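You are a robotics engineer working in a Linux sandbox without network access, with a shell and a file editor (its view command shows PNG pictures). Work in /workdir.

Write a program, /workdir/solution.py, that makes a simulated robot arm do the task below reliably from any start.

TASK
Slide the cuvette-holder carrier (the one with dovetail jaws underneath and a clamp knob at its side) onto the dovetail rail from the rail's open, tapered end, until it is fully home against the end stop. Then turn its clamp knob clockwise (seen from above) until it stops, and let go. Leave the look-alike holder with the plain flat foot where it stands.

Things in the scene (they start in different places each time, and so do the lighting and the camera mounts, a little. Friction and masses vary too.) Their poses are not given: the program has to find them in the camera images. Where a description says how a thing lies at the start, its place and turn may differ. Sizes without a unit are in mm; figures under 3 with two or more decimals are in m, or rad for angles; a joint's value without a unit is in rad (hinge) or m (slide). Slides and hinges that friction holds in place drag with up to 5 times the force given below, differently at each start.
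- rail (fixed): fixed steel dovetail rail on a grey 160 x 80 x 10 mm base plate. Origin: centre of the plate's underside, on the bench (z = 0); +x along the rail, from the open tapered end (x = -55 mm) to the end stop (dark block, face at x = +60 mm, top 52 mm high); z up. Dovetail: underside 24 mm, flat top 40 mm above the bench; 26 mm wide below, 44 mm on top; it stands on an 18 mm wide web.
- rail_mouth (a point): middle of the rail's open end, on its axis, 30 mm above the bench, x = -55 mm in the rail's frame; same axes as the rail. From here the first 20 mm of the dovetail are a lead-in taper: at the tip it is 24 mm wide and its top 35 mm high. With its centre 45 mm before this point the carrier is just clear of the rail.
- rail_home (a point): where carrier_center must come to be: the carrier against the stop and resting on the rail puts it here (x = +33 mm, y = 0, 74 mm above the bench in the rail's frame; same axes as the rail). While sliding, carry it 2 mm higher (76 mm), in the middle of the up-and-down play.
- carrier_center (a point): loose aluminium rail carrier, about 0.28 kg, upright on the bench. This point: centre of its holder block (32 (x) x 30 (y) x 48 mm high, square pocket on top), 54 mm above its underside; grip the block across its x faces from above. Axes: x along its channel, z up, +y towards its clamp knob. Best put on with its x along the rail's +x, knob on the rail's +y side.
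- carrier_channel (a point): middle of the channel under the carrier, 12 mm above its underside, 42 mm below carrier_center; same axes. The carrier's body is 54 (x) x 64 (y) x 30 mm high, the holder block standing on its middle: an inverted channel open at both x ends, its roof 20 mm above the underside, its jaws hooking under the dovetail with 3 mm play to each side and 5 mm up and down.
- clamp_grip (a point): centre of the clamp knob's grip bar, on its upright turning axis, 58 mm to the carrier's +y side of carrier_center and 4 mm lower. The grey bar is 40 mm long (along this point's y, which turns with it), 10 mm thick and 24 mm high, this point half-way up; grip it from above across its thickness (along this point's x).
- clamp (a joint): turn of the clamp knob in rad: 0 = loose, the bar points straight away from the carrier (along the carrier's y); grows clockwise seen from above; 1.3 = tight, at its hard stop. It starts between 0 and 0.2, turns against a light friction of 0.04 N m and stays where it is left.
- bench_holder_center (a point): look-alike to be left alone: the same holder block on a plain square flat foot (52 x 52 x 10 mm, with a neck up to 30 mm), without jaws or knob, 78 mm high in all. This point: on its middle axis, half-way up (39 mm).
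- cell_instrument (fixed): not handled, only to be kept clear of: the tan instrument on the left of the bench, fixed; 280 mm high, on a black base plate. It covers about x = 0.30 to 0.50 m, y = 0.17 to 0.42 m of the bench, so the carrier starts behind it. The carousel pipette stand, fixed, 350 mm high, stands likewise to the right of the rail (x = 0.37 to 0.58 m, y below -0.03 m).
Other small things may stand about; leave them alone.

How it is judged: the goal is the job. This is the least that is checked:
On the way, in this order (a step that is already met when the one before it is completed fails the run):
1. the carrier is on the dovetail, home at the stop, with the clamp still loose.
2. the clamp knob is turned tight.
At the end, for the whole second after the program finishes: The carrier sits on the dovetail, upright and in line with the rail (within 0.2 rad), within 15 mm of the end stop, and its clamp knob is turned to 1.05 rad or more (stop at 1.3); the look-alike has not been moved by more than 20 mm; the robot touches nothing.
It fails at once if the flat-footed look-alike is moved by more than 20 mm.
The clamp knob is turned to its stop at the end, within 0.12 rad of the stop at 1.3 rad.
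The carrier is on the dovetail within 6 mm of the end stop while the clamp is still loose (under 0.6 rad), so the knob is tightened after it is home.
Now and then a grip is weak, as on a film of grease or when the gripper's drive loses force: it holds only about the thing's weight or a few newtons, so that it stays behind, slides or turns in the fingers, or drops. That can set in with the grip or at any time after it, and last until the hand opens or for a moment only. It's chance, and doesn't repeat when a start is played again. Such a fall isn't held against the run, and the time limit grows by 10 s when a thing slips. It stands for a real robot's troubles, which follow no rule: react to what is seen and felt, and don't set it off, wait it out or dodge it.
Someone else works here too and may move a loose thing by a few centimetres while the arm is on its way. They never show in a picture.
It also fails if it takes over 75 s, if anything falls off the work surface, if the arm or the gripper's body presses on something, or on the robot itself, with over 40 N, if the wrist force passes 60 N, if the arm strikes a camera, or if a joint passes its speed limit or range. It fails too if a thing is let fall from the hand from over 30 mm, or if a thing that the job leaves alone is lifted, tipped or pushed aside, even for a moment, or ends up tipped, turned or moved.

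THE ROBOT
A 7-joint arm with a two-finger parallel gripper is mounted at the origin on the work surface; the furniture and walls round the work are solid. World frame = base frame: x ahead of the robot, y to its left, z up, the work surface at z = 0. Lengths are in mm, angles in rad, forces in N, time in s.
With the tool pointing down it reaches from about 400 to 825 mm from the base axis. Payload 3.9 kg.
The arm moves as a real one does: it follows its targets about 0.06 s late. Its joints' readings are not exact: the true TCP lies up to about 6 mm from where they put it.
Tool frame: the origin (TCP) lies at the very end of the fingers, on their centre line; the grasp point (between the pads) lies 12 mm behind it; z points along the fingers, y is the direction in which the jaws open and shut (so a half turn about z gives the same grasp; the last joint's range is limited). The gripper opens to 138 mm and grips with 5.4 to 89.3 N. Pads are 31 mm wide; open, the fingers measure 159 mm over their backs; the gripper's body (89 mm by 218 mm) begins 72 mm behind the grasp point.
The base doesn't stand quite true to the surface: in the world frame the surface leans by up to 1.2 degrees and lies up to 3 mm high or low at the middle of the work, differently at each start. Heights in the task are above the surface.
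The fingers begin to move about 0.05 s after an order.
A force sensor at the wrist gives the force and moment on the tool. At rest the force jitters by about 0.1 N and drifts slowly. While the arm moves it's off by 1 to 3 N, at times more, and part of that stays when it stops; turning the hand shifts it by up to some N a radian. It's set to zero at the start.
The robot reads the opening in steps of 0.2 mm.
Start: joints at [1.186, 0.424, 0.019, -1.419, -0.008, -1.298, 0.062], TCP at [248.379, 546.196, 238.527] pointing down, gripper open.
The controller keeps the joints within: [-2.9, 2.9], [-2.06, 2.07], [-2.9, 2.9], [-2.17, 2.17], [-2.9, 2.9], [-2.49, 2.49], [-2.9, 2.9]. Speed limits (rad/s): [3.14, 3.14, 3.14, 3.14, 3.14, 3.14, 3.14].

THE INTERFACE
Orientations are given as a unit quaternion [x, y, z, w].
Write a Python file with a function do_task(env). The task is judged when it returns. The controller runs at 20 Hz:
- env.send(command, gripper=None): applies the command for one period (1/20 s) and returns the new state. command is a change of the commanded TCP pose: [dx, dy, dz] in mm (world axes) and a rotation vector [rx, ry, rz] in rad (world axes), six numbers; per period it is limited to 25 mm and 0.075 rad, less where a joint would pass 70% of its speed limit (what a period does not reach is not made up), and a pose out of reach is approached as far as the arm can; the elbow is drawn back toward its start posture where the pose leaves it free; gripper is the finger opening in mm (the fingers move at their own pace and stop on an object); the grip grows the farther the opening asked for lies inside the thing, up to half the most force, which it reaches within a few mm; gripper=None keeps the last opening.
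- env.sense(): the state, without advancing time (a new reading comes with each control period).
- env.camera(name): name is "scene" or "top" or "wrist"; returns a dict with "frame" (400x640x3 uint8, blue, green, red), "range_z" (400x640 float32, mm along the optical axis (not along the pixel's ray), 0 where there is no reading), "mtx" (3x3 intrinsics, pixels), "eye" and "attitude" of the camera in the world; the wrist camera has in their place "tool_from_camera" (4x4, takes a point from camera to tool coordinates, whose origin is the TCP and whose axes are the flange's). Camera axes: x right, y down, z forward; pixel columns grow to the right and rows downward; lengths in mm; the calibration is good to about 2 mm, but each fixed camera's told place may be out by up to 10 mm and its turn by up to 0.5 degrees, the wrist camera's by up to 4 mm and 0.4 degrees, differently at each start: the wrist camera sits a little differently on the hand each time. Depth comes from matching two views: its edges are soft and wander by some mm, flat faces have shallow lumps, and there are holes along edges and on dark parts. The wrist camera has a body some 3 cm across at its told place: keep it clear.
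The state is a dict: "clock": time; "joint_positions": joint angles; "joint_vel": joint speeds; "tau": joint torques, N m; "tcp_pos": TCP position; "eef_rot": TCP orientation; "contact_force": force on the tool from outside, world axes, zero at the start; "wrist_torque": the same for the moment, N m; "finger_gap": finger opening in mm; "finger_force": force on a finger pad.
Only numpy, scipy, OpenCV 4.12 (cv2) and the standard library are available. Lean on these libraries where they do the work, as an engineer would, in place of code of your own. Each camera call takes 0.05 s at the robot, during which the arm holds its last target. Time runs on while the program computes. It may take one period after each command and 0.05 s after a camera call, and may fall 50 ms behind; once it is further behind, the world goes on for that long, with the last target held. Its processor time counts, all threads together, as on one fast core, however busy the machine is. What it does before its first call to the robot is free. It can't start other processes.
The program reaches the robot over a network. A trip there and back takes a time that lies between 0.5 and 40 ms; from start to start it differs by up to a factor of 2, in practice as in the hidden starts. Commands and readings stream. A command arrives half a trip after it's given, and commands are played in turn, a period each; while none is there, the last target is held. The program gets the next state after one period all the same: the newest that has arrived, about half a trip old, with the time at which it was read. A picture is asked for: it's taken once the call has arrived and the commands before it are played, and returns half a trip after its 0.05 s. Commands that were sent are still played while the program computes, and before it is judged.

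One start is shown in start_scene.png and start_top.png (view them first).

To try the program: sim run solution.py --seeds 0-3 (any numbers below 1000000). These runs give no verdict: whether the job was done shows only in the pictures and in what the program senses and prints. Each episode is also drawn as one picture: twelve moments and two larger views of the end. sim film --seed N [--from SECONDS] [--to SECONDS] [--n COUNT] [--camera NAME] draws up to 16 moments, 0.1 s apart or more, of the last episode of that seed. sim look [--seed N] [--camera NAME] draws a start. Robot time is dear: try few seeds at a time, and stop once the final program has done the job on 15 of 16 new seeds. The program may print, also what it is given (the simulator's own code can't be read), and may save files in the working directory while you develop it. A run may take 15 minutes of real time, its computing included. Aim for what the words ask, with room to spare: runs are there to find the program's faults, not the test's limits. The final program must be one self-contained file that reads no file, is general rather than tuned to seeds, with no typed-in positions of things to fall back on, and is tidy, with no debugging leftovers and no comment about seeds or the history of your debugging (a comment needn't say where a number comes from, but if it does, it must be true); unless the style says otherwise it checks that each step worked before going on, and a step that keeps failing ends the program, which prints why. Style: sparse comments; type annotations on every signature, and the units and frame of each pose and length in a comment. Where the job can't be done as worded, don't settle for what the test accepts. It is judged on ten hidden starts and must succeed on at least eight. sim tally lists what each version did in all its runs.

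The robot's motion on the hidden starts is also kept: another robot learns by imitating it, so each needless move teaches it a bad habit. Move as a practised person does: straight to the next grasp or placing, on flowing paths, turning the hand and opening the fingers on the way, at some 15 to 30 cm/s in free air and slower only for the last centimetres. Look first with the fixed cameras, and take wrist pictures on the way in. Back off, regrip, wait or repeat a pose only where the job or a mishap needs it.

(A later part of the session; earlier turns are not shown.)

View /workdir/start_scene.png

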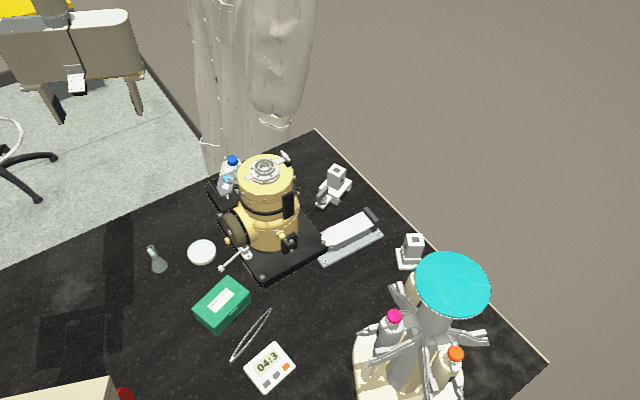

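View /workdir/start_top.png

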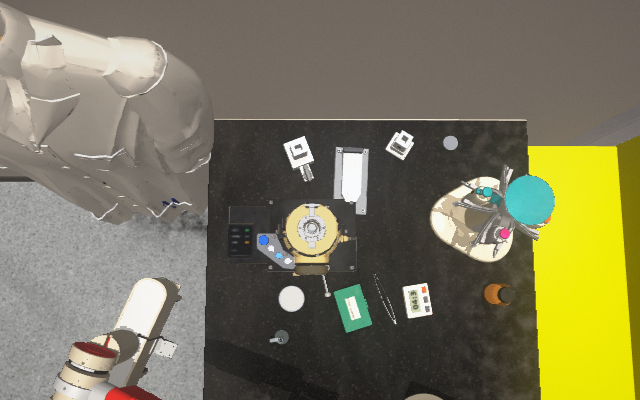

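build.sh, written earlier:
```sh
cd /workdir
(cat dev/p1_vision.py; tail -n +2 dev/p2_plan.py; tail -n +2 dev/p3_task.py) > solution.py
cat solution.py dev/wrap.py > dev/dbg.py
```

```bash
cd /workdir; cat dev/p1_vision.py dev/p2_plan.py
```

```bash
cd /workdir; cat dev/p3_task.py; cat dev/wrap.py dev/run.sh dev/build.sh
```

```text
"""Slide the cuvette carrier onto the dovetail rail and tighten its clamp knob.

Lengths are in mm, angles in rad, forces in N, moments in N m, times in s. A pose is a 4x4 matrix,
in the world (robot base) frame unless its name or comment says otherwise. Object frames:
  rail     origin under the middle of its plate, x towards the end stop, z up
  carrier  origin in the middle of its underside, x along the channel, y towards the knob, z up
  knob     origin on its axis, level with the carrier's underside, y along the grip bar, z up
"""
from __future__ import annotations

from collections.abc import Callable, Iterable, Sequence
from dataclasses import dataclass, replace
from functools import cached_property
from itertools import pairwise, product
from typing import Any, NoReturn

import cv2
import numpy as np
from scipy import ndimage
from scipy.interpolate import BSpline, make_interp_spline
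from scipy.optimize import minimize
from scipy.spatial.transform import Rotation

Array = np.ndarray
cv2.setNumThreads(1)

# Heights and offsets in the carrier's frame, mm.
BLOCK_TOP = 78.0
BAR_TOP = 62.0
KNOB_Y = 58.0
# Places of the carrier's origin in the rail's frame, mm.
ENTRY_X = -88.0
SAFE_X = -15.0  # from here on it can be let go
HOME_X = 33.0
SEATED_Z = 20.0
SLIDING_Z = 22.0
CLAMP_STOP = 1.3  # rad


class Failure(Exception):
    """A step did not work."""


# ---------------------------------------------------------------- geometry

def pose(xyz: Sequence[float] = (0, 0, 0), yaw: float = 0.0) -> Array:
    """Upright pose at xyz (mm), turned by yaw about z."""
    result = np.eye(4)
    result[:2, :2] = [[np.cos(yaw), -np.sin(yaw)], [np.sin(yaw), np.cos(yaw)]]
    result[:3, 3] = xyz
    return result


def rigid(rotation: Rotation, xyz: Sequence[float]) -> Array:
    result = pose(xyz)
    result[:3, :3] = rotation.as_matrix()
    return result


def transform(frame: Array, points: Array) -> Array:
    return points @ frame[:3, :3].T + frame[:3, 3]


def relative(frame: Array, other: Array) -> Array:
    """The pose `other` as seen from `frame`."""
    return np.linalg.solve(frame, other)


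def yaw_of(frame: Array) -> float:
    return float(np.arctan2(frame[1, 0], frame[0, 0]))


def tilt_of(frame: Array) -> float:
    return float(np.arccos(np.clip(frame[2, 2], -1, 1)))


def lattice(*axes: Iterable[float]) -> Array:
    return np.array(list(product(*axes)), float)


def within(points: Array, frame: Array, radius: float) -> Array:
    """Which points lie within radius (mm) of a frame's origin, seen from above."""
    return np.linalg.norm(points[:, :2] - frame[:2, 3], axis=1) < radius


def unique_cells(points: Array, size: float) -> Array:
    """One of the points for each square of `size` mm."""
    cells = np.floor(points[:, :2] / size).astype(int) @ [1, 100003]
    return points[np.unique(cells, return_index=True)[1]]


@dataclass(frozen=True)
class Bench:
    """The work surface as the plane z = a x + b y + c (world, mm)."""
    plane: Array

    @classmethod
    def fit(cls, points: Array, guess: Bench | None = None) -> Bench:
        bench = guess or cls(np.zeros(3))
        for band in (30, 12, 6, 3, 2) if guess is None else (8, 4, 2, 1.5):
            near = points[abs(bench.height(points)) < band]
            if len(near) > 200:
                bench = cls(np.linalg.lstsq(np.c_[near[:, :2], np.ones(len(near))], near[:, 2], rcond=None)[0])
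        return bench

    def height(self, points: Array) -> Array:
        return points[..., 2] - points[..., 0] * self.plane[0] - points[..., 1] * self.plane[1] - self.plane[2]

    def frame(self) -> Array:
        """Pose with its x-y plane in the surface."""
        return rigid(Rotation.from_rotvec([self.plane[1], -self.plane[0], 0]), (0, 0, self.plane[2]))


# ---------------------------------------------------------------- vision

@dataclass(frozen=True)
class View:
    gray: Array
    depth: Array  # mm along the optical axis, 0 where unknown
    mtx: Array
    camera: Array  # pose

    @classmethod
    def of(cls, shot: dict[str, Any], camera: Array) -> View:
        gray = cv2.cvtColor(shot["frame"], cv2.COLOR_BGR2GRAY).astype(np.float32)
        return cls(gray, shot["range_z"], shot["mtx"], camera)

    @cached_property
    def filled(self) -> Array:
        """The depth with its small holes bridged."""
        known = cv2.GaussianBlur((self.depth > 0).astype(np.float32), (9, 9), 2)
        return np.where(self.depth > 0, self.depth, cv2.GaussianBlur(self.depth, (9, 9), 2) / (known + 1e-9))

    def points(self, stride: int) -> Array:
        """World points (mm) of every stride-th pixel that has a depth."""
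        v, u = np.nonzero(self.depth[::stride, ::stride])
        return self.lift(stride * np.c_[u, v], self.depth[stride * v, stride * u])

    def lift(self, pixels: Array, depth: Array) -> Array:
        rays = np.c_[pixels, np.ones(len(pixels))] @ np.linalg.inv(self.mtx).T
        return transform(self.camera, rays * depth[:, None])

    def project(self, points: Array) -> tuple[Array, Array]:
        """Pixels and depths (mm) of world points."""
        matrix = (self.mtx @ np.linalg.inv(self.camera)[:3]).astype(points.dtype)
        image = points @ matrix[:, :3].T + matrix[:, 3]
        return image[..., :2] / image[..., 2:], image[..., 2]

    def probe(self, points: Array) -> tuple[Array, Array]:
        """How far (mm) the seen surface lies behind each world point (NaN if unknown), and its grey level."""
        pixels, depth = self.project(points)
        rows, columns = self.depth.shape
        u, v = np.rint(pixels[..., 0]).astype(int), np.rint(pixels[..., 1]).astype(int)
        inside = (u >= 0) & (u < columns) & (v >= 0) & (v < rows)
        index = np.where(inside, v * columns + u, 0)
        seen = self.depth.ravel()[index]
        return np.where(inside & (seen > 0), seen - depth, np.nan), self.gray.ravel()[index]

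    def bright(self, gray: Array) -> Array:
        """Whether grey levels stand out from the dark bench."""
        return gray > 1.6 * np.percentile(self.gray[::8, ::8], 15)

    def blur(self, point: Array) -> float:
        """How much the depth is smeared at a world point: 0 close up, 1 at the top camera's range."""
        footprint = np.linalg.norm(self.camera[:3, 3] - point) / self.mtx[0, 0]
        return float(np.clip((footprint - 0.7) / 1.5, 0, 1))


@dataclass(frozen=True)
class Model:
    """Samples of a part in its own frame, mm."""
    anchor: Array  # a point on top from which searches start
    solid: Array  # on its bright upper faces: rows of point, how much lower it reads in blurred depth
    empty: Array  # in the air beside them
    surface: Array  # rows of point, outward normal
    edges: Array  # rows of point, outward direction within the face


def outline(corners: Sequence[Sequence[float]], spacing: float = 3.0) -> Array:
    """Edge samples along a chain of corners; the face lies to the left, seen from above."""
    rows = []
    for a, b in pairwise(np.array(corners, float)):
        length = np.linalg.norm(b - a)
        outward = np.cross((b - a) / length, (0, 0, 1))
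        rows += [np.r_[a + (b - a) * s / length, outward] for s in np.arange(2.5, length - 2, spacing)]
    return np.array(rows)


def rectangle(half_x: float, half_y: float, z: float) -> list[tuple[float, float, float]]:
    return [(sx * half_x, sy * half_y, z) for sx, sy in ((-1, -1), (1, -1), (1, 1), (-1, 1), (-1, -1))]


def facing(points: Array, normal: Sequence[float]) -> Array:
    return np.c_[points, np.tile(normal, (len(points), 1))]


def sagging(points: Array, sag: float) -> Array:
    return np.c_[points, np.full(len(points), sag)]


def outside(points: Array, half_x: float, half_y: float) -> Array:
    return points[(abs(points[:, 0]) > half_x) | (abs(points[:, 1]) > half_y)]


def carrier_model() -> Model:
    rim = outside(lattice(np.linspace(-12, 12, 7), np.linspace(-11, 11, 7), [BLOCK_TOP]), 10, 10)
    deck = outside(lattice(np.linspace(-23, 23, 7), np.linspace(-28, 28, 9), [30]), 20, 19)
    bar = lattice([-1.5, 1.5], KNOB_Y + np.linspace(-14, 14, 12), [BAR_TOP - 1])
    empty = np.r_[outside(lattice(np.linspace(-23, 23, 5), np.linspace(-22, 22, 5), [66]), 20, 20),
                  outside(lattice(np.linspace(-34, 34, 5), np.linspace(-39, 20, 5), [20]), 30, 35)]
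    across, heights = np.linspace(-10, 10, 5), np.linspace(36, 72, 7)
    sides = [facing(lattice(across, [s * 15], heights), (0, s, 0)) for s in (-1, 1)]
    sides += [facing(lattice([s * 16], across, heights), (s, 0, 0)) for s in (-1, 1)]
    edges = np.r_[outline(rectangle(16, 15, BLOCK_TOP), 2), outline(rectangle(6.75, 6.75, BLOCK_TOP)[::-1], 2),
                  outline([(-13, 32, 30), *rectangle(27, 32, 30)[3:], *rectangle(27, 32, 30)[1:3], (13, 32, 30)])]
    return Model(np.array([11, 0, BLOCK_TOP]), np.r_[sagging(rim, 11), sagging(deck, 0), sagging(bar, 15)], empty,
                 np.vstack([facing(np.r_[rim, deck], (0, 0, 1)), *sides]), edges)


def rail_model() -> Model:
    top = lattice(np.linspace(-32, 52, 11), np.linspace(-16, 16, 4), [40])
    nose = np.array([(x, y, 40 + (x + 35) / 4) for x in (-50, -43) for y in (-7, 0, 7)])
    plate = np.r_[lattice(np.linspace(-60, 60, 7), (-34, 34), [10]), lattice((-76, -68), np.linspace(-20, 20, 6), [10])]
    empty = np.r_[lattice(np.linspace(-50, 60, 9), (-30, 30), [35]), lattice((-65, 84), (-12, 0, 12), [33]),
                  lattice((-56, -50), (-22, 22), [30]), lattice([-62], (-8, 0, 8), [30])]
    edges = np.r_[outline([(60, -22, 40), (60, 22, 40), (-35, 22, 40), (-55, 12, 35), (-55, -12, 35), (-35, -22, 40),
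                           (60, -22, 40)], 2), outline([(-80, 36, 9), (-80, -36, 9)], 4)]
    stop = lattice([66], np.linspace(-15, 15, 7), [52])
    return Model(np.array([0, 0, 40.0]), np.r_[sagging(top, 1), sagging(nose, 4), sagging(plate, 0), sagging(stop, 6)],
                 empty, facing(np.r_[top, plate], (0, 0, 1)), edges)


def knob_model() -> Model:
    top = lattice((-1.5, 1.5), np.linspace(-16, 16, 12), [BAR_TOP])
    empty = np.r_[lattice((-10, 10), np.linspace(-16, 16, 7), [BAR_TOP - 8]), lattice([0], (-25, 25), [BAR_TOP - 8])]
    sides = [facing(lattice([s * 5], np.linspace(-14, 14, 8), (45, 50, 55)), (s, 0, 0)) for s in (-1, 1)]
    return Model(np.array([0, 0, BAR_TOP]), sagging(top, 11), empty, np.vstack([facing(top, (0, 0, 1)), *sides]),
                 outline(rectangle(4.5, 19.5, BAR_TOP - 1.5), 2))


CARRIER, RAIL, KNOB = carrier_model(), rail_model(), knob_model()
BODY = replace(CARRIER, solid=CARRIER.solid[CARRIER.solid[:, 1] < 35])  # whatever the knob's turn
HOLDER = replace(CARRIER, solid=CARRIER.solid[CARRIER.solid[:, 2] == BLOCK_TOP],
                 edges=CARRIER.edges[CARRIER.edges[:, 2] == BLOCK_TOP])


def agreement(view: View, model: Model, poses: Array) -> Array:
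    """Score, at most 1, of each of the poses (n x 4 x 4). Hidden samples count neither way."""
    samples = np.r_[model.solid[:, :3], model.empty]
    samples = np.c_[samples, np.ones(len(samples))].astype(np.float32)
    behind, gray = view.probe(samples @ poses[:, :3].astype(np.float32).transpose(0, 2, 1))
    count = len(model.solid)
    blur = view.blur(poses[0, :3, 3])
    error = behind[:, :count] - blur * model.solid[:, 3]
    tolerance = 4 + blur * (3 + 0.5 * model.solid[:, 3])
    found = (abs(error) < tolerance) & view.bright(gray[:, :count])
    missing = error > tolerance
    return (found.sum(1) - missing.sum(1) + 0.5 * (behind[:, count:] > 0).sum(1)) / (count + 0.5 * len(model.empty))


def best_of(view: View, model: Model, poses: Array, tilt_sigma: float = 0.002) -> tuple[Array, float]:
    """The pose that agrees best with the view, refined, and its score."""
    scores = agreement(view, model, poses)
    tied = poses[scores > scores.max() - 0.015]
    middle = np.argmin(abs((tied - np.median(tied, axis=0)) * (60, 60, 60, 1)).sum((1, 2)))
    found = refine(view, model, tied[middle], tilt_sigma)
    return found, float(agreement(view, model, found[None])[0])


def nudges(xs: Iterable[float], ys: Iterable[float], turns: Iterable[float]) -> Array:
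    return np.array([pose((x, y, 0), turn) for x, y, turn in product(xs, ys, turns)])


def search(view: View, model: Model, ground: Array, points: Array, spacing: float = 4.0) -> tuple[Array, float]:
    """Pose and score of a part that stands on the x-y plane of `ground`, among some of the view's points."""
    blur = view.blur(points.mean(0)) if len(points) else 0.0
    local = transform(np.linalg.inv(ground), points)
    level = abs(local[:, 2] - model.anchor[2] + blur * model.solid[0, 3]) < 7
    seeds = unique_cells(local[level][view.bright(view.probe(points[level])[1])], spacing)
    if len(seeds) == 0:
        return ground, -1.0
    seeds[:, 2] = model.anchor[2]
    turns = [pose(yaw=turn) @ pose(-model.anchor) for turn in np.linspace(0, 2 * np.pi, 36, endpoint=False)]
    poses = np.tile(turns, (len(seeds), 1, 1, 1))
    poses[:, :, :3, 3] += seeds[:, None]
    poses = ground @ poses.reshape(-1, 4, 4)
    rough = poses[np.argsort(-agreement(view, model, poses))[:8]]
    poses = rough[:, None] @ nudges((-2, 0, 2), (-2, 0, 2), np.linspace(-0.1, 0.1, 5))
    return best_of(view, model, poses.reshape(-1, 4, 4))


def edge_offsets(view: View, edges: Array, reach: int, by_depth: bool) -> tuple[Array, Array, Array]:
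    """Find steps in depth or in grey level within `reach` pixels of a model's edge samples (world).

    Returns the samples that matched, and for each the normal of the plane through the eye and the
    found edge and its distance (mm) from that plane.
    """
    point, outward = edges[:, :3], edges[:, 3:]
    behind, _ = view.probe(point - 2.5 * outward)
    pixels, depth = view.project(point)
    along = view.project(point + np.cross(outward, (0, 0, 1)))[0] - pixels
    along /= np.linalg.norm(along, axis=1, keepdims=True)
    across = along[:, ::-1] * (1, -1)
    across *= np.sign(np.sum(across * (view.project(point + outward)[0] - pixels), 1))[:, None]
    steps = np.arange(-reach - 1.0, reach + 1.5, 0.5)
    where = (pixels[:, None] + across[:, None] * steps[:, None]).astype(np.float32)
    profile = cv2.remap(view.filled if by_depth else view.gray, where[..., 0], where[..., 1], cv2.INTER_LINEAR,
                        borderMode=cv2.BORDER_REPLICATE)
    slope = profile[:, 2:] - profile[:, :-2]
    slope = 3 * slope.clip(0) if by_depth else abs(slope)
    steps = steps[1:-1]
    peak = (slope * np.exp(-0.5 * (steps / reach) ** 2)).argmax(1)
    weight = slope ** 2 * (abs(steps - steps[peak, None]) <= 1) + 1e-9
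    found = pixels + across * ((weight @ steps) / weight.sum(1))[:, None]
    rays = [view.lift(found + side * along, depth) - view.camera[:3, 3] for side in (-1, 1)]
    normal = np.cross(*rays)
    normal /= np.linalg.norm(normal, axis=1, keepdims=True)
    visible = behind > -6 if by_depth else abs(behind) < 6 + 16 * view.blur(point[0])
    good = visible & (slope.max(1) > 6) & (abs(steps[peak]) < reach)
< truncated lines 320-510 >
...sult.reshape(points.shape[:-1])

    def gaps(self, poses: Array, shape: Array, standing: Sequence[Array] = ()) -> Array:
        """Clearance (mm) of each ball of `shape`, at each of the poses."""
        centres = shape[:, :3] @ np.swapaxes(poses[..., :3, :3], -1, -2) + poses[..., None, :3, 3]
        return self.distance(centres, standing) - shape[:, 3]

    def clearances(self, poses: Array, shape: Array, standing: Sequence[Array] = ()) -> Array:
        """For each TCP pose: the clearances (mm) of the balls of `shape` (tool frame) and those of the arm."""
        arm, room = arm_model(poses)
        return np.concatenate([self.gaps(poses, shape, standing), self.distance(arm) - 46, room], -1)


def scenery(view: View, stride: int, bench: Bench, tcp: Array, carrier: Array, blocks: Sequence[Array]) -> Array:
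    """World points of a view without the robot, the carrier and the given holder blocks."""
    view = replace(view, depth=cv2.medianBlur(view.depth, 3), gray=cv2.medianBlur(view.gray, 3))
    points = view.points(stride)
    points = points[bench.height(points) < 520]
    # Flat things hide in the depth's noise, but are much brighter than the bench.
    flat = (abs(bench.height(points)) < 10) & view.bright(view.probe(points)[1] / 1.5)
    points[flat, 2] += 10 - bench.height(points[flat])
    halo = 6 + 5 * view.blur(carrier[:3, 3])
    x, y, z = abs(transform(np.linalg.inv(carrier @ pose((0, 0, 40))), points)).T
    own = (x < 27 + halo) & (y < 32 + halo) & (z < 50)
    x, y, z = abs(transform(np.linalg.inv(carrier @ pose((0, 55, 40))), points)).T
    own |= (x < 13 + halo) & (y < 24 + halo) & (z < 32)
    for block in blocks:
        own |= (block_distance(block, points) < halo) & (bench.height(points) > 35)
    x, y, z = transform(np.linalg.inv(tcp), points).T
    own |= (abs(x) < 45) & (abs(y) < 100) & (z < 15) & (z > -200)
    return points[~own]


# ---------------------------------------------------------------- planning

def grip(turn: float, lean: float, height: float) -> Array:
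    """TCP pose in a part's frame with the grasp point on the part's z axis at `height` (mm)."""
    return hand_poses(np.array([0, 0, height, turn, lean, 0])) @ pose((0, 0, 12))


@dataclass(frozen=True)
class Grasp:
    hand: Array  # TCP pose in the part's frame
    width: float  # of the part between the pads, mm
    opening: float  # on the way in and out, mm
    cost: float  # as mm of extra travel


LEANS = np.radians(sorted(range(-40, 41, 4), key=abs))
# The block is taken across its x faces by choice; across its y faces one finger passes between block and knob.
CARRIER_GRASPS = [Grasp(grip(np.radians(turn), lean, 64), width, opening, cost + 250 * lean ** 2 + 40 * abs(lean))
                  for turn, width, opening, cost in ((90, 32, 52, 0), (-90, 32, 52, 30), (0, 30, 42, 80),
                                                     (180, 30, 42, 80)) for lean in LEANS]
# The bar is taken across its thickness by choice, else over its corners or its ends, which turns the hand's body.
KNOB_GRASPS = [Grasp(grip(np.radians(turn + flip), lean, 58), width, width + spare, cost + 250 * lean ** 2 + 40 * abs(lean))
               for turn, width, spare, cost in ((90, 10, 16, 0), (35, 37, 12, 150), (20, 40, 10, 150), (0, 40, 10, 150))
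               for flip in (0, 180) for lean in LEANS[:17]]
# What each way round a tight spot is worth, as mm of extra travel.
REGRASP_COST, REST_COST, BLOCKED_COST = 450.0, 750.0, 3000.0


def penalty(clearance: Array) -> Array:
    """What a clearance (mm) costs, as mm of extra travel."""
    return (18 - clearance).clip(0) ** 2 + 30 * (7 - clearance).clip(0) ** 2


def on_rail(rail: Array, x: float, facing: float, z: float = SLIDING_Z) -> Array:
    """Pose of the carrier at x (mm) along the rail; facing is 0, or pi with the knob on the -y side."""
    return rail @ pose((x, 0, z), facing)


@dataclass(frozen=True)
class Leg:
    """What to do with the carrier in one grasp: set it down at `rest` (a pose), or slide it to `end` (mm)."""
    grasp: Grasp
    facing: float
    end: float = HOME_X
    rest: Array | None = None


class Planner:
    """Chooses grasps and paths that keep the hand clear of the instrument, the stand and the wall."""

    def __init__(self, obstacles: Obstacles) -> None:
        self.obstacles = obstacles
        self.margin = 22.0  # that paths aim for, mm

    def grasp_costs(self, places: Array, grasps: Sequence[Grasp], standing: Sequence[Array] = ()) -> Array:
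        """Penalty of each grasp (last axis) on a part at each of the places (n x 4 x 4)."""
        costs = np.empty((len(places), len(grasps)))
        for opening in {grasp.opening for grasp in grasps}:
            chosen = [i for i, grasp in enumerate(grasps) if grasp.opening == opening]
            hands = places[:, None] @ np.array([grasps[i].hand for i in chosen])
            costs[:, chosen] = penalty(self.obstacles.clearances(hands, hand_balls(opening), standing).min(-1))
        return costs

    @staticmethod
    def yaws(place: Array, grasps: Sequence[Grasp]) -> Array:
        return hand_configs(place[..., None, :, :] @ np.array([grasp.hand for grasp in grasps]))[..., 3]

    @staticmethod
    def reorienting(place: Array, grasps: Sequence[Grasp], hand: Array) -> Array:
        """Cost of turning from the configuration `hand` into each grasp; on a long way there, most of it is free."""
        change = abs(hand_configs(place @ np.array([grasp.hand for grasp in grasps])) - hand) * METRIC
        turning = np.linalg.norm(change[:, 3:], axis=1)
        return 0.25 * turning + 0.5 * (turning - np.linalg.norm(change[:, :3], axis=1)).clip(0)

    def knob_costs(self, carrier: Array, clamp: float) -> Array:
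        """Cost of each of KNOB_GRASPS for turning the knob from `clamp` (rad) to its stop."""
        knobs = np.array([carrier @ pose((0, KNOB_Y, 0), -angle) for angle in np.linspace(clamp, CLAMP_STOP + 0.1, 7)])
        return self.grasp_costs(knobs, KNOB_GRASPS, [carrier]).max(0) + [grasp.cost for grasp in KNOB_GRASPS]

    def knob_grasp(self, carrier: Array, clamp: float, hand: Array) -> Grasp:
        turning = self.reorienting(carrier @ pose((0, KNOB_Y, 0), -clamp), KNOB_GRASPS, hand)
        return KNOB_GRASPS[np.argmin(self.knob_costs(carrier, clamp) + turning)]

    def slide_costs(self, rail: Array, start: float, facing: float) -> tuple[Array, Array]:
        """For each of CARRIER_GRASPS: the cost of finishing the job from `start` (mm), and how far to slide in it."""
        xs = np.linspace(min(start, HOME_X), HOME_X, 14)
        places = np.array([on_rail(rail, x, facing) for x in xs])
        costs = self.grasp_costs(places, CARRIER_GRASPS)
        own = np.array([grasp.cost for grasp in CARRIER_GRASPS])
        home = on_rail(rail, HOME_X, facing, SEATED_Z)
        yaws = self.yaws(home, CARRIER_GRASPS)
        knob_yaws = self.yaws(home @ pose((0, KNOB_Y, 0)), KNOB_GRASPS)
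        knob = (self.knob_costs(home, 0.1) + 120 * abs(knob_yaws - yaws[:, None])).min(1)
        second = np.maximum.accumulate(costs[::-1])[::-1] + own + knob
        rest_of_way = REGRASP_COST + (second[:, None] + 120 * abs(yaws - yaws[:, None])).min(-1)
        rest_of_way[xs < max(SAFE_X, start + 10)] = np.inf
        rest_of_way[-1] = knob
        total = np.maximum.accumulate(costs) + rest_of_way
        return total.min(0) + own + BLOCKED_COST * self.bar_blocked(places), xs[total.argmin(0)]

    def bar_blocked(self, places: Array) -> bool:
        """Whether the knob's bar meets something at one of the carrier poses. Low down, the map is a little fat."""
        centres = np.vstack([transform(place, BAR_BALLS[:, :3]) for place in places])
        gaps = [self.obstacles.mapped(centres) + 4, *(block_distance(b, centres) - 2 for b in self.obstacles.blocks)]
        return np.min(gaps) < BAR_BALLS[0, 3]

    def rests(self, carrier: Array, entry: Array) -> tuple[Array, Array]:
        """Free poses on the bench on the way between two carrier poses, and the detour (mm) to each."""
        ground = self.obstacles.bench.frame()
        middle = (carrier[:2, 3] + entry[:2, 3]) / 2
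        spots = transform(ground, lattice(*(m + np.arange(-160, 161, 20) for m in middle), [0]))
        spots = spots[self.obstacles.distance(spots + (0, 0, 40)) > 33]
        detour = sum(np.linalg.norm(spots[:, :2] - end[:2, 3], axis=1) for end in (carrier, entry))
        detour -= np.linalg.norm(carrier[:2, 3] - entry[:2, 3])
        keep = np.argsort(detour)[:90]
        turns = nudges([0], [0], yaw_of(carrier) + np.radians(np.arange(0, 360, 30)))
        places = np.tile(ground @ turns, (len(keep), 1, 1, 1))
        places[..., :3, 3] = spots[keep, None]
        places, detour = places.reshape(-1, 4, 4), np.repeat(detour[keep], len(turns))
        room = self.obstacles.gaps(pose((0, 0, 18)) @ places, CARRIER_BALLS).min(-1)
        bare = self.obstacles.distance(places[:, None, :3, 3] + lattice((-36, 0, 36), (-36, 0, 36), [18])).min(-1)
        free = np.flatnonzero((room > 12) & (bare > 13))[:240]
        if len(free) == 0:
            raise Failure("no free place on the bench to set the carrier down")
        return places[free], detour[free]

    def nearest_rest(self, carrier: Array, grasp: Grasp) -> Array:
        """The handiest pose on the bench for a carrier that is held in `grasp`."""
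        places, detour = self.rests(carrier, carrier)
        turning = abs(self.yaws(places, [grasp]) - self.yaws(carrier, [grasp]))
        return places[np.argmin(detour + (self.grasp_costs(places, [grasp]) + 200 * turning)[:, 0])]

    def leg_on_rail(self, rail: Array, x: float, facing: float, hand: Array) -> Leg:
        costs, ends = self.slide_costs(rail, x, facing)
        best = np.argmin(costs + self.reorienting(on_rail(rail, x, facing), CARRIER_GRASPS, hand))
        return Leg(CARRIER_GRASPS[best], facing, ends[best])

    def leg_from_bench(self, rail: Array, carrier: Array, hand: Array, may_rest: bool) -> Leg:
        """The cheapest way onto the rail. The knob goes on the -y side only if the +y side is blocked."""
        facing = 0.0
        onward, ends = self.slide_costs(rail, ENTRY_X, facing)
        if onward.min() > BLOCKED_COST:
            other, other_ends = self.slide_costs(rail, ENTRY_X, np.pi)
            if other.min() < onward.min():
                facing, onward, ends = np.pi, other, other_ends
        entry = on_rail(rail, ENTRY_X, facing)
        start_yaws, entry_yaws = self.yaws(carrier, CARRIER_GRASPS), self.yaws(entry, CARRIER_GRASPS)
        pick = self.grasp_costs(carrier[None], CARRIER_GRASPS)[0] + self.reorienting(carrier, CARRIER_GRASPS, hand)
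        direct = pick + 80 * abs(entry_yaws - start_yaws) + onward
        best = direct.argmin()
        pick += [grasp.cost for grasp in CARRIER_GRASPS]
        if may_rest and direct[best] > pick.min() + onward.min() + REST_COST + 100:
            places, detour = self.rests(carrier, entry)
            costs, yaws = self.grasp_costs(places, CARRIER_GRASPS), self.yaws(places, CARRIER_GRASPS)
            first = pick + costs + 80 * abs(yaws - start_yaws)
            second = costs + 80 * abs(entry_yaws - yaws) + onward
            total = first + (second[:, None] + 120 * abs(yaws[:, None] - yaws[..., None])).min(-1) + detour[:, None]
            if total.min() + REST_COST < direct[best]:
                place, grasp = np.unravel_index(total.argmin(), total.shape)
                return Leg(CARRIER_GRASPS[grasp], facing, rest=places[place])
        return Leg(CARRIER_GRASPS[best], facing, ends[best])

    def path(self, start: Array, goal: Array, shape: Array, standing: Sequence[Array] = (),
             rises: bool = False, sinks: bool = False, carrying: bool = False) -> Array:
        """Hand configurations along a short, smooth, clear curve between two of them.

        It leaves straight up if it `rises` and arrives straight down if it `sinks`. When carrying, it stays
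        low and keeps its lean.
        """
        count = 7
        knots = np.r_[[0] * 3, np.linspace(0, 1, count - 2), [1] * 3]
        basis = BSpline.design_matrix(np.linspace(0, 1, 30), knots, 3).toarray()
        line = start + np.convolve(knots[1:-1], np.ones(3) / 3, "valid")[:, None] * (goal - start)
        free = np.zeros((count, 6), bool)
        free[1:-1, :4 if carrying else 5] = True
        lowest = np.full((count, 6), -np.inf)
        for row, end, vertical in ((1, start, rises), (-2, goal, sinks)):
            if vertical:
                line[row], free[row] = end + (0, 0, 12, 0, 0, 0), (False, False, True, False, False, False)
                lowest[row, 2] = 0
        steps, bends = np.diff(basis, axis=0), np.diff(basis, 2, axis=0)

        def crowding(configs: Array) -> Array:
            """Extra cost of a mm of travel at each configuration."""
            short = self.margin - self.obstacles.clearances(hand_poses(configs), shape, standing)
            cost = (0.003 * short.clip(0) ** 2 + 0.06 * (short - 12).clip(0) ** 2).sum(-1)
            return cost + carrying * (configs[..., 2] - 40) / 200

        def control(offsets: Array) -> Array:
            points = line * METRIC
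            points[free] += offsets
            return points

        def cost(offsets: Array) -> tuple[float, Array]:
            points = control(offsets)
            probes = (basis @ points + np.eye(6, k=-1)[:, None]) / METRIC
            crowd = crowding(probes)
            step, bend = steps @ points, bends @ points
            length = np.sqrt(np.sum(step ** 2, 1) + 1)
            rate = 1 + (crowd[0, 1:] + crowd[0, :-1]) / 2
            slope = basis.T @ (np.c_[(crowd[1:] - crowd[0]).T, np.zeros(len(basis))] * np.convolve(length, [0.5, 0.5])[:, None])
            slope += steps.T @ (step * (rate / length)[:, None]) + 1.0 * bends.T @ bend
            return rate @ length + 0.5 * np.sum(bend ** 2), slope[free]

        # Start from the best of some simple arches at each of several heights.
        arch = np.array([0, 0.6, 1, 1, 1, 0.6, 0])[:, None]
        timing = 0.3 * METRIC[3] * (goal[3] - start[3])
        results = []
        for lift in (20, 140):
            guesses = np.array([(arch * (x, y, lift, turn, 0, 0))[free].clip(lowest[free])
                                for x, y, turn in product((-60, 0, 60, 120), (-70, 0, 70), (-timing, 0, timing))])
            curves = basis[::2] @ np.array([control(guess) for guess in guesses])
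            rough = np.sum((1 + crowding(curves[:, 1:] / METRIC)) * np.linalg.norm(np.diff(curves, axis=1), axis=2), 1)
            results.append(minimize(cost, guesses[rough.argmin()], jac=True, method="L-BFGS-B",
                                    bounds=[(low, None) for low in lowest[free]], options={"maxfun": 60, "ftol": 3e-4}))
        result = min(results, key=lambda result: result.fun)
        self.dbg=[(round(x.fun),x.nfev) for x in results]
        return BSpline(knots, control(result.x) / METRIC, 3)(np.linspace(0, 1, 80))
```

```text
from p2_plan import *


# ---------------------------------------------------------------- motion

PERIOD = 0.05  # s
FREE_SPEED = 270.0  # mm/s
NEAR_SPEED = 100.0  # mm/s
ACCELERATION = 500.0  # mm/s^2
BRAKING = 380.0  # mm/s^2
FIRM = 32.0  # least finger force of a sound grip, N
SENSOR = np.array([0.0, 0.0, -205.0])  # force sensor in the tool frame, mm


class Bump(Failure):
    """The hand met something unexpectedly."""


def straight(start: Array, goal: Array) -> Array:
    """Configurations about 1 mm apart on a line."""
    return np.linspace(start, goal, int(np.linalg.norm((goal - start) * METRIC)) + 2)


def rounded(start: Array, corner: Array, goal: Array) -> Array:
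    """Configurations on a curve that sets out for the corner and arrives from it."""
    return BSpline([0, 0, 0, 1, 1, 1], np.array([start, corner, goal]), 2)(np.linspace(0, 1, 40))


def raised(config: Array, height: float) -> Array:
    return config + (0, 0, height, 0, 0, 0)


def timed(*pieces: tuple[Array, float]) -> Array:
    """Hand configurations, one per period, along pieces of path given as configurations and top speed (mm/s)."""
    configs = np.vstack([piece for piece, _ in pieces])
    caps = np.concatenate([np.full(len(piece), speed) for piece, speed in pieces])
    travel = np.r_[0, np.cumsum(np.linalg.norm(np.diff(configs * METRIC, axis=0), axis=1) + 1e-6)]
    grid, step = np.linspace(0, travel[-1], int(travel[-1] / 2) + 3, retstep=True)
    configs = make_interp_spline(travel, configs, k=1)(grid)
    bend = np.linalg.norm(np.diff(configs[:, :3], 2, axis=0), axis=1) / step ** 2
    speed = np.interp(grid, travel, caps)
    speed[1:-1] = np.minimum(speed[1:-1], np.sqrt(BRAKING / (ndimage.uniform_filter1d(bend, 3) + 1e-6)))
    speed[[0, -1]] = 0
    up, down = 2 * ACCELERATION * grid, 2 * BRAKING * grid
    speed = np.sqrt(np.minimum(np.minimum.accumulate(speed ** 2 - up) + up,
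                               np.minimum.accumulate((speed ** 2 + down)[::-1])[::-1] - down).clip(0))
    times = np.r_[0, np.cumsum(2 * step / (speed[1:] + speed[:-1] + 1e-6))]
    clock = np.arange(0, times[-1] + 2 * PERIOD, PERIOD).clip(0, times[-1])
    return ndimage.uniform_filter1d(make_interp_spline(times, configs, k=1)(clock), 5, axis=0, mode="nearest")


def braking(configs: Array) -> Array:
    """The start of a timed path, slowed to a stop."""
    reached = np.cumsum(np.linspace(0.9, 0, 8)).clip(1, len(configs)) - 1
    return np.array([np.interp(reached, np.arange(len(configs)), column) for column in configs.T]).T


def difference(to: Array, start: Array) -> Array:
    """Shift (mm) and rotation vector from one pose to another, in the axes of the frame they are given in."""
    return np.r_[to[:3, 3] - start[:3, 3], Rotation.from_matrix(to[:3, :3] @ start[:3, :3].T).as_rotvec()]


def mismatch(one: Array, other: Array) -> float:
    """Distance (mm) between two poses of a part, a turn counting by its effect 60 mm out."""
    return float(np.linalg.norm(difference(one, other) * (1, 1, 1, 60, 60, 60)))


class Robot:
    """Follows hand configurations, trimming out the play in the joints with the arm's own readings."""

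    def __init__(self, env: Any) -> None:
        self.env = env
        self.state = env.sense()
        self.target = self.previous = self.tcp
        self.error, self.trim, self.lead = np.zeros(6), np.zeros(6), np.zeros(6)
        self.mount = np.eye(4)  # pose of the wrist camera in the tool frame

    @property
    def tcp(self) -> Array:
        return rigid(Rotation.from_quat(self.state["eef_rot"]), self.state["tcp_pos"])

    @property
    def config(self) -> Array:
        return hand_configs(self.target)

    @property
    def force(self) -> Array:
        return self.state["contact_force"]

    @property
    def gap(self) -> float:
        return self.state["finger_gap"]

    @property
    def firm(self) -> bool:
        return self.state["finger_force"] > FIRM

    def step(self, target: Array, gap: float | None = None, acceleration: Sequence[float] = (0, 0, 0)) -> None:
        """Command a TCP pose for one period, leading by the arm's give under the path's acceleration (mm/s^2)."""
        across = np.cross((0, 0, 1), target[:3, 3])
        lead = np.r_[0.003 * np.asarray(acceleration) + 0.004 * across * (across @ acceleration) / (across @ across), 0, 0, 0]
        self.state = self.env.send(difference(target, self.target) + self.trim + lead - self.lead, gap)
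        # The reading lags by a period and a half. Trimming while the arm swings would feed the swing.
        error = (difference(self.target, self.tcp) + difference(self.previous, self.tcp)) / 2
        swing = np.linalg.norm((error - self.error)[:3]) / PERIOD
        self.trim = 0.2 / (1 + (swing / 14) ** 2) * error.clip(-4 / METRIC, 4 / METRIC)
        self.previous, self.target, self.error, self.lead = self.target, target, error, lead

    def settle(self, tolerance: float, periods: int) -> None:
        """Wait, for at most so many periods, until the hand is nearly still and within tolerance (mm) of its target."""
        for _ in range(periods):
            before = self.state["tcp_pos"]
            self.step(self.target)
            if np.linalg.norm(self.state["tcp_pos"] - before) < 0.7 and np.linalg.norm(self.error[:3]) < tolerance:
                return

    def halt(self) -> None:
        """Take the target back to where the hand is, which eases any contact."""
        self.trim = np.zeros(6)
        self.step(self.tcp)
        self.previous, self.trim = self.target, np.zeros(6)

    def follow(self, configs: Array, gap: float | None = None, until: Callable[[], bool] | None = None,
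               give: Callable[[Array], Array] | None = None, trimmed: bool = True, limit: float = 14.0) -> Array:
        """Follow configurations, one per period, until `until` holds; returns those that are left.

        `give` maps the force met (N) to a shift of the rest of the path (mm); both are in world axes.
        A force of over `limit` (N) is a Bump, from which the hand draws back.
        """
        rest, configs = self.force, configs.copy()
        accelerations = np.zeros((len(configs), 3))
        accelerations[1:-1] = np.diff(configs[:, :3], 2, axis=0) / PERIOD ** 2
        for index, config in enumerate(configs):
            if not trimmed:
                self.trim = np.zeros(6)
            self.step(hand_poses(config), gap, accelerations[index])
            push = self.force - rest
            if until is not None and until():
                return configs[index:]
            if np.linalg.norm(push) > limit:
                self.halt()
                away = np.r_[8 * push / np.linalg.norm(push), 0, 0, 0]
                for relief in timed((straight(self.config, self.config + away), 60.0)):
                    self.step(hand_poses(relief))
                raise Bump(f"unexpected contact of {np.linalg.norm(push):.0f} N")
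            if give is not None:
                configs[:, :3] += give(push)
        return configs[:0]

    def look(self) -> View:
        shot = self.env.camera("wrist")
        self.state, self.previous = self.env.sense(), self.target
        return View.of(shot, self.tcp @ self.mount)

    def close(self, gap: float) -> None:
        """Close the fingers towards `gap` (mm) until they stand still."""
        start = self.gap
        for _ in range(16):
            before = self.gap
            self.step(self.target, gap)
            if abs(self.gap - before) < 0.4 and self.gap < start - 1:
                return

    def open(self, gap: float) -> None:
        for _ in range(12):
            self.step(self.target, gap)
            if self.gap > gap - 5:
                return


def yield_to(force: Array, slack: float | Array) -> Array:
    """Shift (mm) in one period that relieves the part of a force (N) beyond the slack."""
    return (0.1 * (force - force.clip(-slack, slack))).clip(-0.6, 0.6)


# ---------------------------------------------------------------- the job

SEEN = 0.3  # least score of a part in open view
GLIMPSED = 0.15  # least score of a part that the fingers hide in part
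HOVER = 22.0  # of the TCP above the block, mm
SLIPPED = 7.0  # mismatch of the carrier in the hand that calls for a new grip, mm


class Job:
    """The job as a series of steps, each of which starts by looking where the carrier is."""

    def __init__(self, env: Any) -> None:
        self.robot = Robot(env)
        wrist_shot = env.camera("wrist")
        self.robot.mount = true_mount(wrist_shot, self.robot.gap)
        wrist = View.of(wrist_shot, self.robot.tcp @ self.robot.mount)
        top, self.bench = registered(fixed_view(env.camera("top")), wrist)
        ground, points = self.bench.frame(), top.points(2)
        self.rail, rail_score = search(top, RAIL, ground, points, spacing=6)
        self.carrier, carrier_score = search(top, CARRIER, ground, points)
        if min(rail_score, carrier_score) < SEEN:
            raise Failure("the rail or the carrier is not in the top picture")
        look_alike, score = search(top, HOLDER, ground, points[~within(points, self.carrier, 40)])
        blocks = [look_alike] if score > 0.6 else []
        points = scenery(top, 1, self.bench, self.robot.tcp, self.carrier, blocks)
        heading = self.robot.tcp[:2, 3] / np.linalg.norm(self.robot.tcp[:2, 3])
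        arm = (abs(points[:, :2] @ (-heading[1], heading[0])) < 160) & (self.bench.height(points) > 120)
        self.obstacles = Obstacles(self.bench, points[~arm], blocks)
        self.planner = Planner(self.obstacles)
        self.clamp = 0.1  # rad
        self.rests = 0
        self.done = False

    def run(self) -> None:
        failures = 0
        for _ in range(14):
            try:
                if self.is_home():
                    self.tighten()
                else:
                    self.advance()
            except Failure as failure:
                print(f"{self.robot.state['clock']:.1f} s: {failure}")
                failures += 1
                self.planner.margin += 8 * isinstance(failure, Bump)
            if self.done:
                return
            if failures > 5 or self.robot.state["clock"] > 68:
                break
        self.back_off()
        raise Failure("too many attempts")

    # Where the carrier is

    def place_on_rail(self) -> tuple[float, float] | None:
        """The carrier's x (mm, rail frame) and facing if it is on the dovetail."""
        place = relative(self.rail, self.carrier)
        x, y, z = place[:3, 3]
        if -66 < x < HOME_X + 10 and abs(y) < 9 and 12 < z < SEATED_Z + 8 and abs(place[1, 0]) < 0.3:
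            return x, 0.0 if place[0, 0] > 0 else np.pi
        return None

    def is_home(self) -> bool:
        place = self.place_on_rail()
        return place is not None and place[0] > HOME_X - (4 if self.clamp < 0.6 else 8)

    def find_rail(self, view: View) -> None:
        self.rail, score = best_of(view, RAIL, self.rail @ nudges(*[np.arange(-8, 9, 2)] * 2, [0]))
        if score < GLIMPSED:
            raise Failure("the rail is not where it was expected")

    def find_carrier(self, view: View) -> None:
        """Update the pose of the standing carrier from a wrist view."""
        place = self.place_on_rail()
        if place is not None:
            turns = place[1] + np.linspace(-0.12, 0.12, 5)
            poses = self.rail @ pose((0, 0, SEATED_Z)) @ nudges(np.arange(-65, HOME_X + 3, 2.5), (-2, 0, 2), turns)
            found, score = best_of(view, BODY, poses, 0.01)
            if score > GLIMPSED:
                self.carrier = found
                return
        points = view.points(4)
        ground = Bench.fit(points[::3], self.bench).frame()
        wanted = within(points, self.carrier, 110)
        for block in self.obstacles.blocks:
            wanted &= ~within(points, block, 28)
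        found, score = search(view, CARRIER, ground, points[wanted])
        if score < SEEN:
            raise Failure("the carrier is not upright where it was expected")
        self.carrier = found

    def find_knob(self, view: View) -> Array:
        """The knob's pose, from a wrist view that may show little else; updates the carrier's pose and the clamp."""
        poses = self.carrier @ nudges(np.arange(-9, 10, 1.5), KNOB_Y + np.arange(-4, 5, 2), -np.arange(-0.1, 1.6, 0.07))
        knob, score = best_of(view, KNOB, poses)
        if score < 2 * SEEN:
            self.find_carrier(view)
            raise Failure("the knob is not where it was expected")
        pinned = self.carrier.copy()
        pinned[:3, 3] = knob[:3, 3]
        body, _ = best_of(view, BODY, pinned @ nudges([0], [0], np.linspace(-0.16, 0.16, 17)) @ pose((0, -KNOB_Y, 0)))
        self.carrier = pinned @ pose(yaw=yaw_of(relative(pinned, body))) @ pose((0, -KNOB_Y, 0))
        self.clamp = -yaw_of(relative(self.carrier, knob))
        return knob

    def find_held(self, view: View, grasp: Grasp) -> Grasp:
        """The grasp as it is, for the carrier may have slid or turned between the pads."""
        carrier, score = best_of(view, BODY, self.robot.tcp @ SLIPS @ np.linalg.inv(grasp.hand), 0.02)
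        if score < SEEN:
            self.lose(grasp)
        self.carrier = carrier
        return replace(grasp, hand=relative(carrier, self.robot.tcp))

    def lose(self, grasp: Grasp) -> NoReturn:
        """Note that the carrier has left the hand, and expect it underneath."""
        self.carrier = self.robot.tcp @ np.linalg.inv(grasp.hand)
        if self.place_on_rail() is None:
            ground = self.bench.frame()
            self.carrier = ground @ pose(relative(ground, self.carrier)[:3, 3] * (1, 1, 0), yaw_of(self.carrier))
        raise Failure("the carrier is no longer in the hand")

    # Moves of the empty hand

    def hover_over(self, hand: Array) -> Array:
        """Configuration straight above a TCP pose, with the fingers clear of the carrier's block."""
        config = hand_configs(hand)
        return raised(config, self.carrier[2, 3] + BLOCK_TOP + HOVER + 16 * abs(np.sin(config[4])) - config[2])

    def go_to(self, goal: Array, gap: float) -> None:
        """Move to a configuration, first drawing the fingers off the carrier if they are beside it."""
        start = self.robot.config
        clear = raised(start, max(self.hover_over(self.robot.target)[2] - 12 - start[2], 0))
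        path = self.planner.path(clear, goal, hand_balls(gap), [self.carrier], rises=clear[2] > start[2], sinks=True)
        configs = timed((straight(start, clear), 150.0), (path, FREE_SPEED))
        if clear[2] > start[2]:
            configs = self.robot.follow(configs, until=lambda: self.robot.config[2] > clear[2])[1:]
        self.robot.follow(configs, gap)
        self.robot.settle(8, 6)

    def take(self, hand: Array, grasp: Grasp, squeeze: float) -> None:
        """From the hover, go down to a TCP pose and close the fingers towards `squeeze` (mm)."""
        start, goal = self.robot.config, hand_configs(hand)
        above = raised(goal, start[2] - goal[2])
        lined_up = raised(above, -16)
        self.robot.follow(timed((rounded(start, above, lined_up), NEAR_SPEED), (straight(lined_up, goal), NEAR_SPEED)),
                          grasp.opening, limit=11)
        self.robot.settle(2.5, 6)
        self.robot.close(squeeze)
        if not squeeze + 3 < self.robot.gap < grasp.width + 4:
            raise Failure(f"the fingers closed to {self.robot.gap:.1f} mm instead of {grasp.width} mm")

    def back_off(self) -> None:
        start, hover = self.robot.config, self.hover_over(self.robot.target)
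        if hover[2] > start[2]:
            self.robot.follow(timed((straight(start, hover), 150.0)))
        self.robot.settle(8, 4)

    # Bringing the carrier home

    def choose_leg(self) -> Leg:
        place, hand = self.place_on_rail(), self.robot.config
        if place is not None:
            return self.planner.leg_on_rail(self.rail, *place, hand)
        return self.planner.leg_from_bench(self.rail, self.carrier, hand, may_rest=self.rests < 2)

    def advance(self) -> None:
        """Take the carrier and bring it as far towards home as one grasp can."""
        leg, expected = self.choose_leg(), self.carrier
        self.go_to(self.hover_over(self.carrier @ leg.grasp.hand), leg.grasp.opening)
        view = self.robot.look()
        self.find_carrier(view)
        if self.is_home():
            return
        if mismatch(self.carrier, expected) > 12:
            leg = self.choose_leg()
            if np.linalg.norm((self.hover_over(self.carrier @ leg.grasp.hand) - self.robot.config) * METRIC) > 110:
                return
        seen = scenery(view, 2, self.bench, self.robot.tcp, self.carrier, self.obstacles.blocks)
        try:
            self.take(self.carrier @ leg.grasp.hand, leg.grasp, leg.grasp.width - 8)
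            if self.place_on_rail() is not None:
                self.slide(leg, self.find_held(self.robot.look(), leg.grasp))
                return
            self.obstacles.add(seen)
            if leg.rest is not None:
                self.set_down(leg.rest, self.carry(pose((0, 0, 12)) @ leg.rest, leg.grasp, sinks=True))
                self.rests += 1
            else:
                self.slide(leg, self.line_up(self.carry(on_rail(self.rail, ENTRY_X, leg.facing), leg.grasp, sinks=False)))
        finally:
            self.robot.open(leg.grasp.opening)

    def carrying_path(self, start: Array, goal: Array, grasp: Grasp, rises: bool, sinks: bool) -> Array:
        """Hand configurations from `start` until the held carrier is at the pose `goal`."""
        load = np.c_[transform(np.linalg.inv(grasp.hand), CARRIER_BALLS[:, :3]), CARRIER_BALLS[:, 3]]
        return self.planner.path(start, hand_configs(goal @ grasp.hand), np.r_[hand_balls(grasp.width), load],
                                 rises=rises, sinks=sinks, carrying=True)

    def carry(self, goal: Array, grasp: Grasp, sinks: bool) -> Grasp:
        """Lift the carrier and bring it to a pose, watching the grip. Returns the grasp as seen."""
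        robot, origin = self.robot, self.carrier
        start = robot.config
        lifted = raised(start, 14)
        configs = timed((straight(start, lifted), 60.0), (self.carrying_path(lifted, goal, grasp, True, sinks), FREE_SPEED))
        configs = robot.follow(configs, until=lambda: not robot.firm or robot.config[2] > lifted[2] + 2)
        held = self.find_held(robot.look(), grasp) if robot.firm else grasp
        if not robot.firm or mismatch(held.hand, grasp.hand) > SLIPPED:
            self.set_down(origin, held)
            raise Failure("the grip gave way at the lift")
        try:
            configs = robot.follow(configs[1:], until=lambda: not robot.firm)
        except Bump:
            self.put_aside(held)
            raise
        if len(configs):
            robot.follow(braking(configs))
            self.put_aside(held)
            raise Failure("the grip gave way in the air")
        return held

    def put_aside(self, grasp: Grasp) -> None:
        """Set the held carrier down at the nearest free place."""
        if self.robot.gap < grasp.width - 4:
            self.lose(grasp)
        grasp = self.find_held(self.robot.look(), grasp)
        place = self.planner.nearest_rest(self.carrier, grasp)
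        path = self.carrying_path(self.robot.config, pose((0, 0, 12)) @ place, grasp, False, True)
        self.robot.follow(timed((path, FREE_SPEED)), until=lambda: self.robot.gap < grasp.width - 4)
        if self.robot.gap < grasp.width - 4:
            self.lose(grasp)
        self.set_down(place, grasp)

    def set_down(self, place: Array, grasp: Grasp) -> None:
        """Lower the held carrier to a pose on the bench, until the bench is felt."""
        robot, rest = self.robot, self.robot.force[2]
        start, goal = robot.config, hand_configs(place @ grasp.hand)
        self.carrier = place
        if start[2] > goal[2] + 3:
            near = raised(goal, 3)
            robot.follow(timed((straight(start, near), 60.0), (straight(near, raised(goal, -6)), 25.0)),
                         until=lambda: robot.force[2] - rest > 5)
        robot.halt()

    def line_up(self, grasp: Grasp) -> Grasp:
        """Before the rail's mouth, measure the rail and the held carrier in one picture."""
        self.robot.settle(3, 8)
        view = self.robot.look()
        held = self.find_held(view, grasp)
        try:
            if mismatch(held.hand, grasp.hand) > SLIPPED:
                raise Failure("the carrier has slipped in the hand")
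            self.find_rail(view)
        except Failure:
            self.put_aside(held)
            raise
        return held

    def slide(self, leg: Leg, grasp: Grasp) -> None:
        """Slide the held carrier along the rail to the leg's end; at home, until the stop is felt."""
        robot, axes, rest = self.robot, self.rail[:3, :3], self.robot.force

        def along(x: float, z: float = SLIDING_Z) -> Array:
            return hand_configs(on_rail(self.rail, x, leg.facing, z) @ grasp.hand)

        def place() -> float:
            return relative(self.rail, robot.tcp @ np.linalg.inv(grasp.hand))[0, 3]

        def stopped() -> bool:
            return (rest - robot.force) @ axes[:, 0] > (5 if place() > HOME_X - 4 else 16) or robot.gap < grasp.width - 4

        home = leg.end > HOME_X - 1
        first, slow = along(min(place() + 2, leg.end - 6)), along(leg.end - 5)
        lined_up = along(min(place() + 10, leg.end - 5.5))
        last = along(leg.end + 6 * home, SEATED_Z + 0.5)
        robot.follow(timed((rounded(robot.config, first, lined_up), 50.0), (straight(lined_up, slow), 80.0),
                           (straight(slow, last), 20.0 if home else 50.0)),
                     until=stopped, give=lambda push: axes[:, 1:] @ yield_to(push @ axes[:, 1:], 4.0), limit=30)
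        robot.halt()
        self.carrier = on_rail(self.rail, min(place(), HOME_X), leg.facing, SEATED_Z)
        if place() < leg.end - 6:
            if place() < SAFE_X - 15 and robot.gap > grasp.width - 4:
                robot.follow(timed((straight(robot.config, along(ENTRY_X)), 60.0)), limit=30)
                self.put_aside(grasp)
            raise Failure("the carrier did not slide along the rail")

    # Tightening the clamp

    def tighten(self) -> None:
        robot = self.robot
        grasp = self.planner.knob_grasp(self.carrier, self.clamp, robot.config)
        self.go_to(self.hover_over(self.carrier @ pose((0, KNOB_Y, 0), -self.clamp) @ grasp.hand), grasp.opening)
        knob = self.find_knob(robot.look())
        if not self.is_home():
            raise Failure("the carrier is not at the stop")
        try:
            self.take(knob @ grasp.hand, grasp, 0)
            felt = self.turn(knob, grasp)
        finally:
            robot.open(robot.gap + 12)
        self.back_off()
        self.find_knob(robot.look())
        if self.clamp < CLAMP_STOP - (0.15 if felt else 0.05):
            raise Failure(f"the knob stands at {self.clamp:.2f} rad")
        if not self.is_home():
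            raise Failure("the carrier has come off the stop")
        self.done = True

    def turn(self, knob: Array, grasp: Grasp) -> bool:
        """Turn the held knob clockwise; returns whether its stop was felt.

        The carrier twists with the knob as far as its play allows, so it is kept pressed against the end stop.
        """
        robot, axes = self.robot, self.rail[:3, :3]
        force, torque = robot.force, robot.state["wrist_torque"]
        side = np.sign(relative(self.rail, knob)[1, 3])

        def arc(start: float, end: float) -> Array:
            return hand_configs(np.array([pose(5 * side * min(angle / 0.4, 1) * axes[:, 0]) @ knob @ pose(yaw=-angle)
                                          @ grasp.hand for angle in np.linspace(start, end, 40)]))

        def stopped() -> bool:
            lever = (transform(robot.tcp, SENSOR) - knob[:3, 3]) / 1000
            return (robot.state["wrist_torque"] - torque + np.cross(lever, robot.force - force))[2] > 0.45

        def give(push: Array) -> Array:
            return axes @ yield_to(push @ axes + (5 * robot.firm, 0, 0), np.array([1.0, 3.0, 3.0]))

        # A bar taken over its corners may have swung square to the pads as they closed.
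        swung = np.arccos(abs(grasp.hand[0, 1])) if robot.gap < grasp.width / 2 else 0.0
        left = max(CLAMP_STOP - self.clamp - swung, 0.02)
        remaining = robot.follow(timed((arc(0, left), 220.0), (arc(left, left + 0.35), 70.0)),
                                 until=stopped, give=give, trimmed=False, limit=30)
        robot.halt()
        return len(remaining) > 0


# How a part can move between the pads, as poses in the tool frame.
SLIPS = np.array([rigid(Rotation.from_rotvec((0, turn, 0)), (x, 0, z - 12)) @ pose((0, 0, 12))
                  for x, z, turn in lattice(np.arange(-16, 17, 4), np.arange(-6, 25, 3), np.linspace(-0.56, 0.56, 15))])


def do_task(env: Any) -> None:
    try:
        Job(env).run()
    except Failure as failure:
        print(f"Giving up: {failure}")


import pickle as _pk, traceback as _tb
np.set_printoptions(precision=2, suppress=True, linewidth=200)
_LOG, _VIEWS, _EV = [], [], []
def _trace(cls, name, show=None):
    f = getattr(cls, name)
    def g(self, *a, **k):
        rb = self if cls is Robot else self.robot
        t0 = rb.state['clock']
        r = f(self, *a, **k)
        print(f"  {t0:5.2f}-{rb.state['clock']:5.2f} {name}", show(self, r, *a) if show else '')
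        return r
    setattr(cls, name, g)
def _p(T): return f"{T[:3,3]} yaw {yaw_of(T):.3f} tilt {T[:2,2]*1000}"
def _g(g): return np.degrees(hand_configs(pose((1,0,0))@g.hand)[3:5]).round().astype(int)
_step = Robot.step
def step(self, target, *a):
    _step(self, target, *a); _LOG.append((self.state, target))
Robot.step = step
_look = Robot.look
def look(self):
    v = _look(self); _VIEWS.append(dict(view=v, state=self.state, fits=[])); return v
Robot.look = look
_best = best_of
def best_of(view, model, poses, tilt_sigma=0.002):
    r = _best(view, model, poses, tilt_sigma)
    if _VIEWS and _VIEWS[-1]['view'] is view: _VIEWS[-1]['fits'].append(('CARRIER' if model is CARRIER or model is BODY else 'RAIL' if model is RAIL else 'KNOB', *r))
    return r
_sc = lambda: ' score ' + ' '.join('%.2f' % f[2] for f in _VIEWS[-1]['fits'])
_trace(Job, 'choose_leg', lambda s, r: f"{_g(r.grasp)} end {r.end:.0f} facing {r.facing:.1f} rest {None if r.rest is None else r.rest[:2,3]} | carrier {_p(s.carrier)}")
_trace(Job, 'find_carrier', lambda s, r, v: _p(s.carrier) + ' rel ' + _p(relative(s.rail, s.carrier)) + _sc())
_trace(Job, 'find_rail', lambda s, r, v: _p(s.rail) + ' rel ' + _p(relative(s.rail, s.carrier)) + _sc())
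_trace(Job, 'find_knob', lambda s, r, v: f'clamp {s.clamp:.3f} ' + _p(relative(s.rail, s.carrier)) + str(relative(s.carrier, _VIEWS[-1]['fits'][-1][1])[:3, 3]) + _sc())
_trace(Job, 'find_held', lambda s, r, v, g: str(difference(r.hand, g.hand) * (1, 1, 1, 1000, 1000, 1000)) + _sc())
_trace(Job, 'take', lambda s, r, h, g, q: f"{_g(g)} gap {s.robot.state['finger_gap']:.1f} err {difference(s.robot.tcp, h)[:3]} F {s.robot.force}")
_trace(Job, 'slide', lambda s, r, l, h: f"at {relative(s.rail, s.robot.tcp @ np.linalg.inv(h.hand))[:3,3]} F {s.robot.force}")
for _n in ('go_to', 'carry', 'set_down', 'put_aside'): _trace(Job, _n)
_trace(Job, 'turn', lambda s, r, k, g: f'felt {r} F {s.robot.force} shift {relative(k, s.robot.tcp @ np.linalg.inv(g.hand))[:3,3]}')
_do = do_task
class _Env:
    def __init__(s, env): s.env, s.shots = env, {}
    def sense(s):
        r = s.env.sense(); s.shots.setdefault('s', r); return r
    def send(s, *a): return s.env.send(*a)
    def camera(s, n):
        r = s.env.camera(n); s.shots.setdefault(n, r); return r
def do_task(env):
    e = _Env(env)
    try: _do(e)
    except Exception: print(_tb.format_exc())
    tag = f"{e.shots['top']['eye'][0]:.4f}"; print('TAG', tag, 'end', env.sense()['clock'])
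    _pk.dump((_LOG, [dict(v, view={k: getattr(v['view'], k) for k in ('gray', 'depth', 'mtx', 'camera')}) for v in _VIEWS], e.shots), open(f'/workdir/data/t{tag}.pkl', 'wb'))
cd /workdir; bash dev/build.sh; sim run dev/dbg.py --seeds $1 > data/out.txt 2>&1
python - <<'P'
import re,os
t=open('/workdir/data/out.txt').read()
for blk in re.split(r'(?m)^(?=seed \d+: )',t):
    m=re.match(r'seed (\d+): ',blk);g=re.search(r'TAG (\S+)',blk)
    if m: open(f'/workdir/data/r{m[1]}.txt','w').write(blk)
    if m and g: os.rename(f'/workdir/data/t{g[1]}.pkl',f'/workdir/data/r{m[1]}.pkl')
P
cd /workdir
(cat dev/p1_vision.py; tail -n +2 dev/p2_plan.py; tail -n +2 dev/p3_task.py) > solution.py
cat solution.py dev/wrap.py > dev/dbg.py
```

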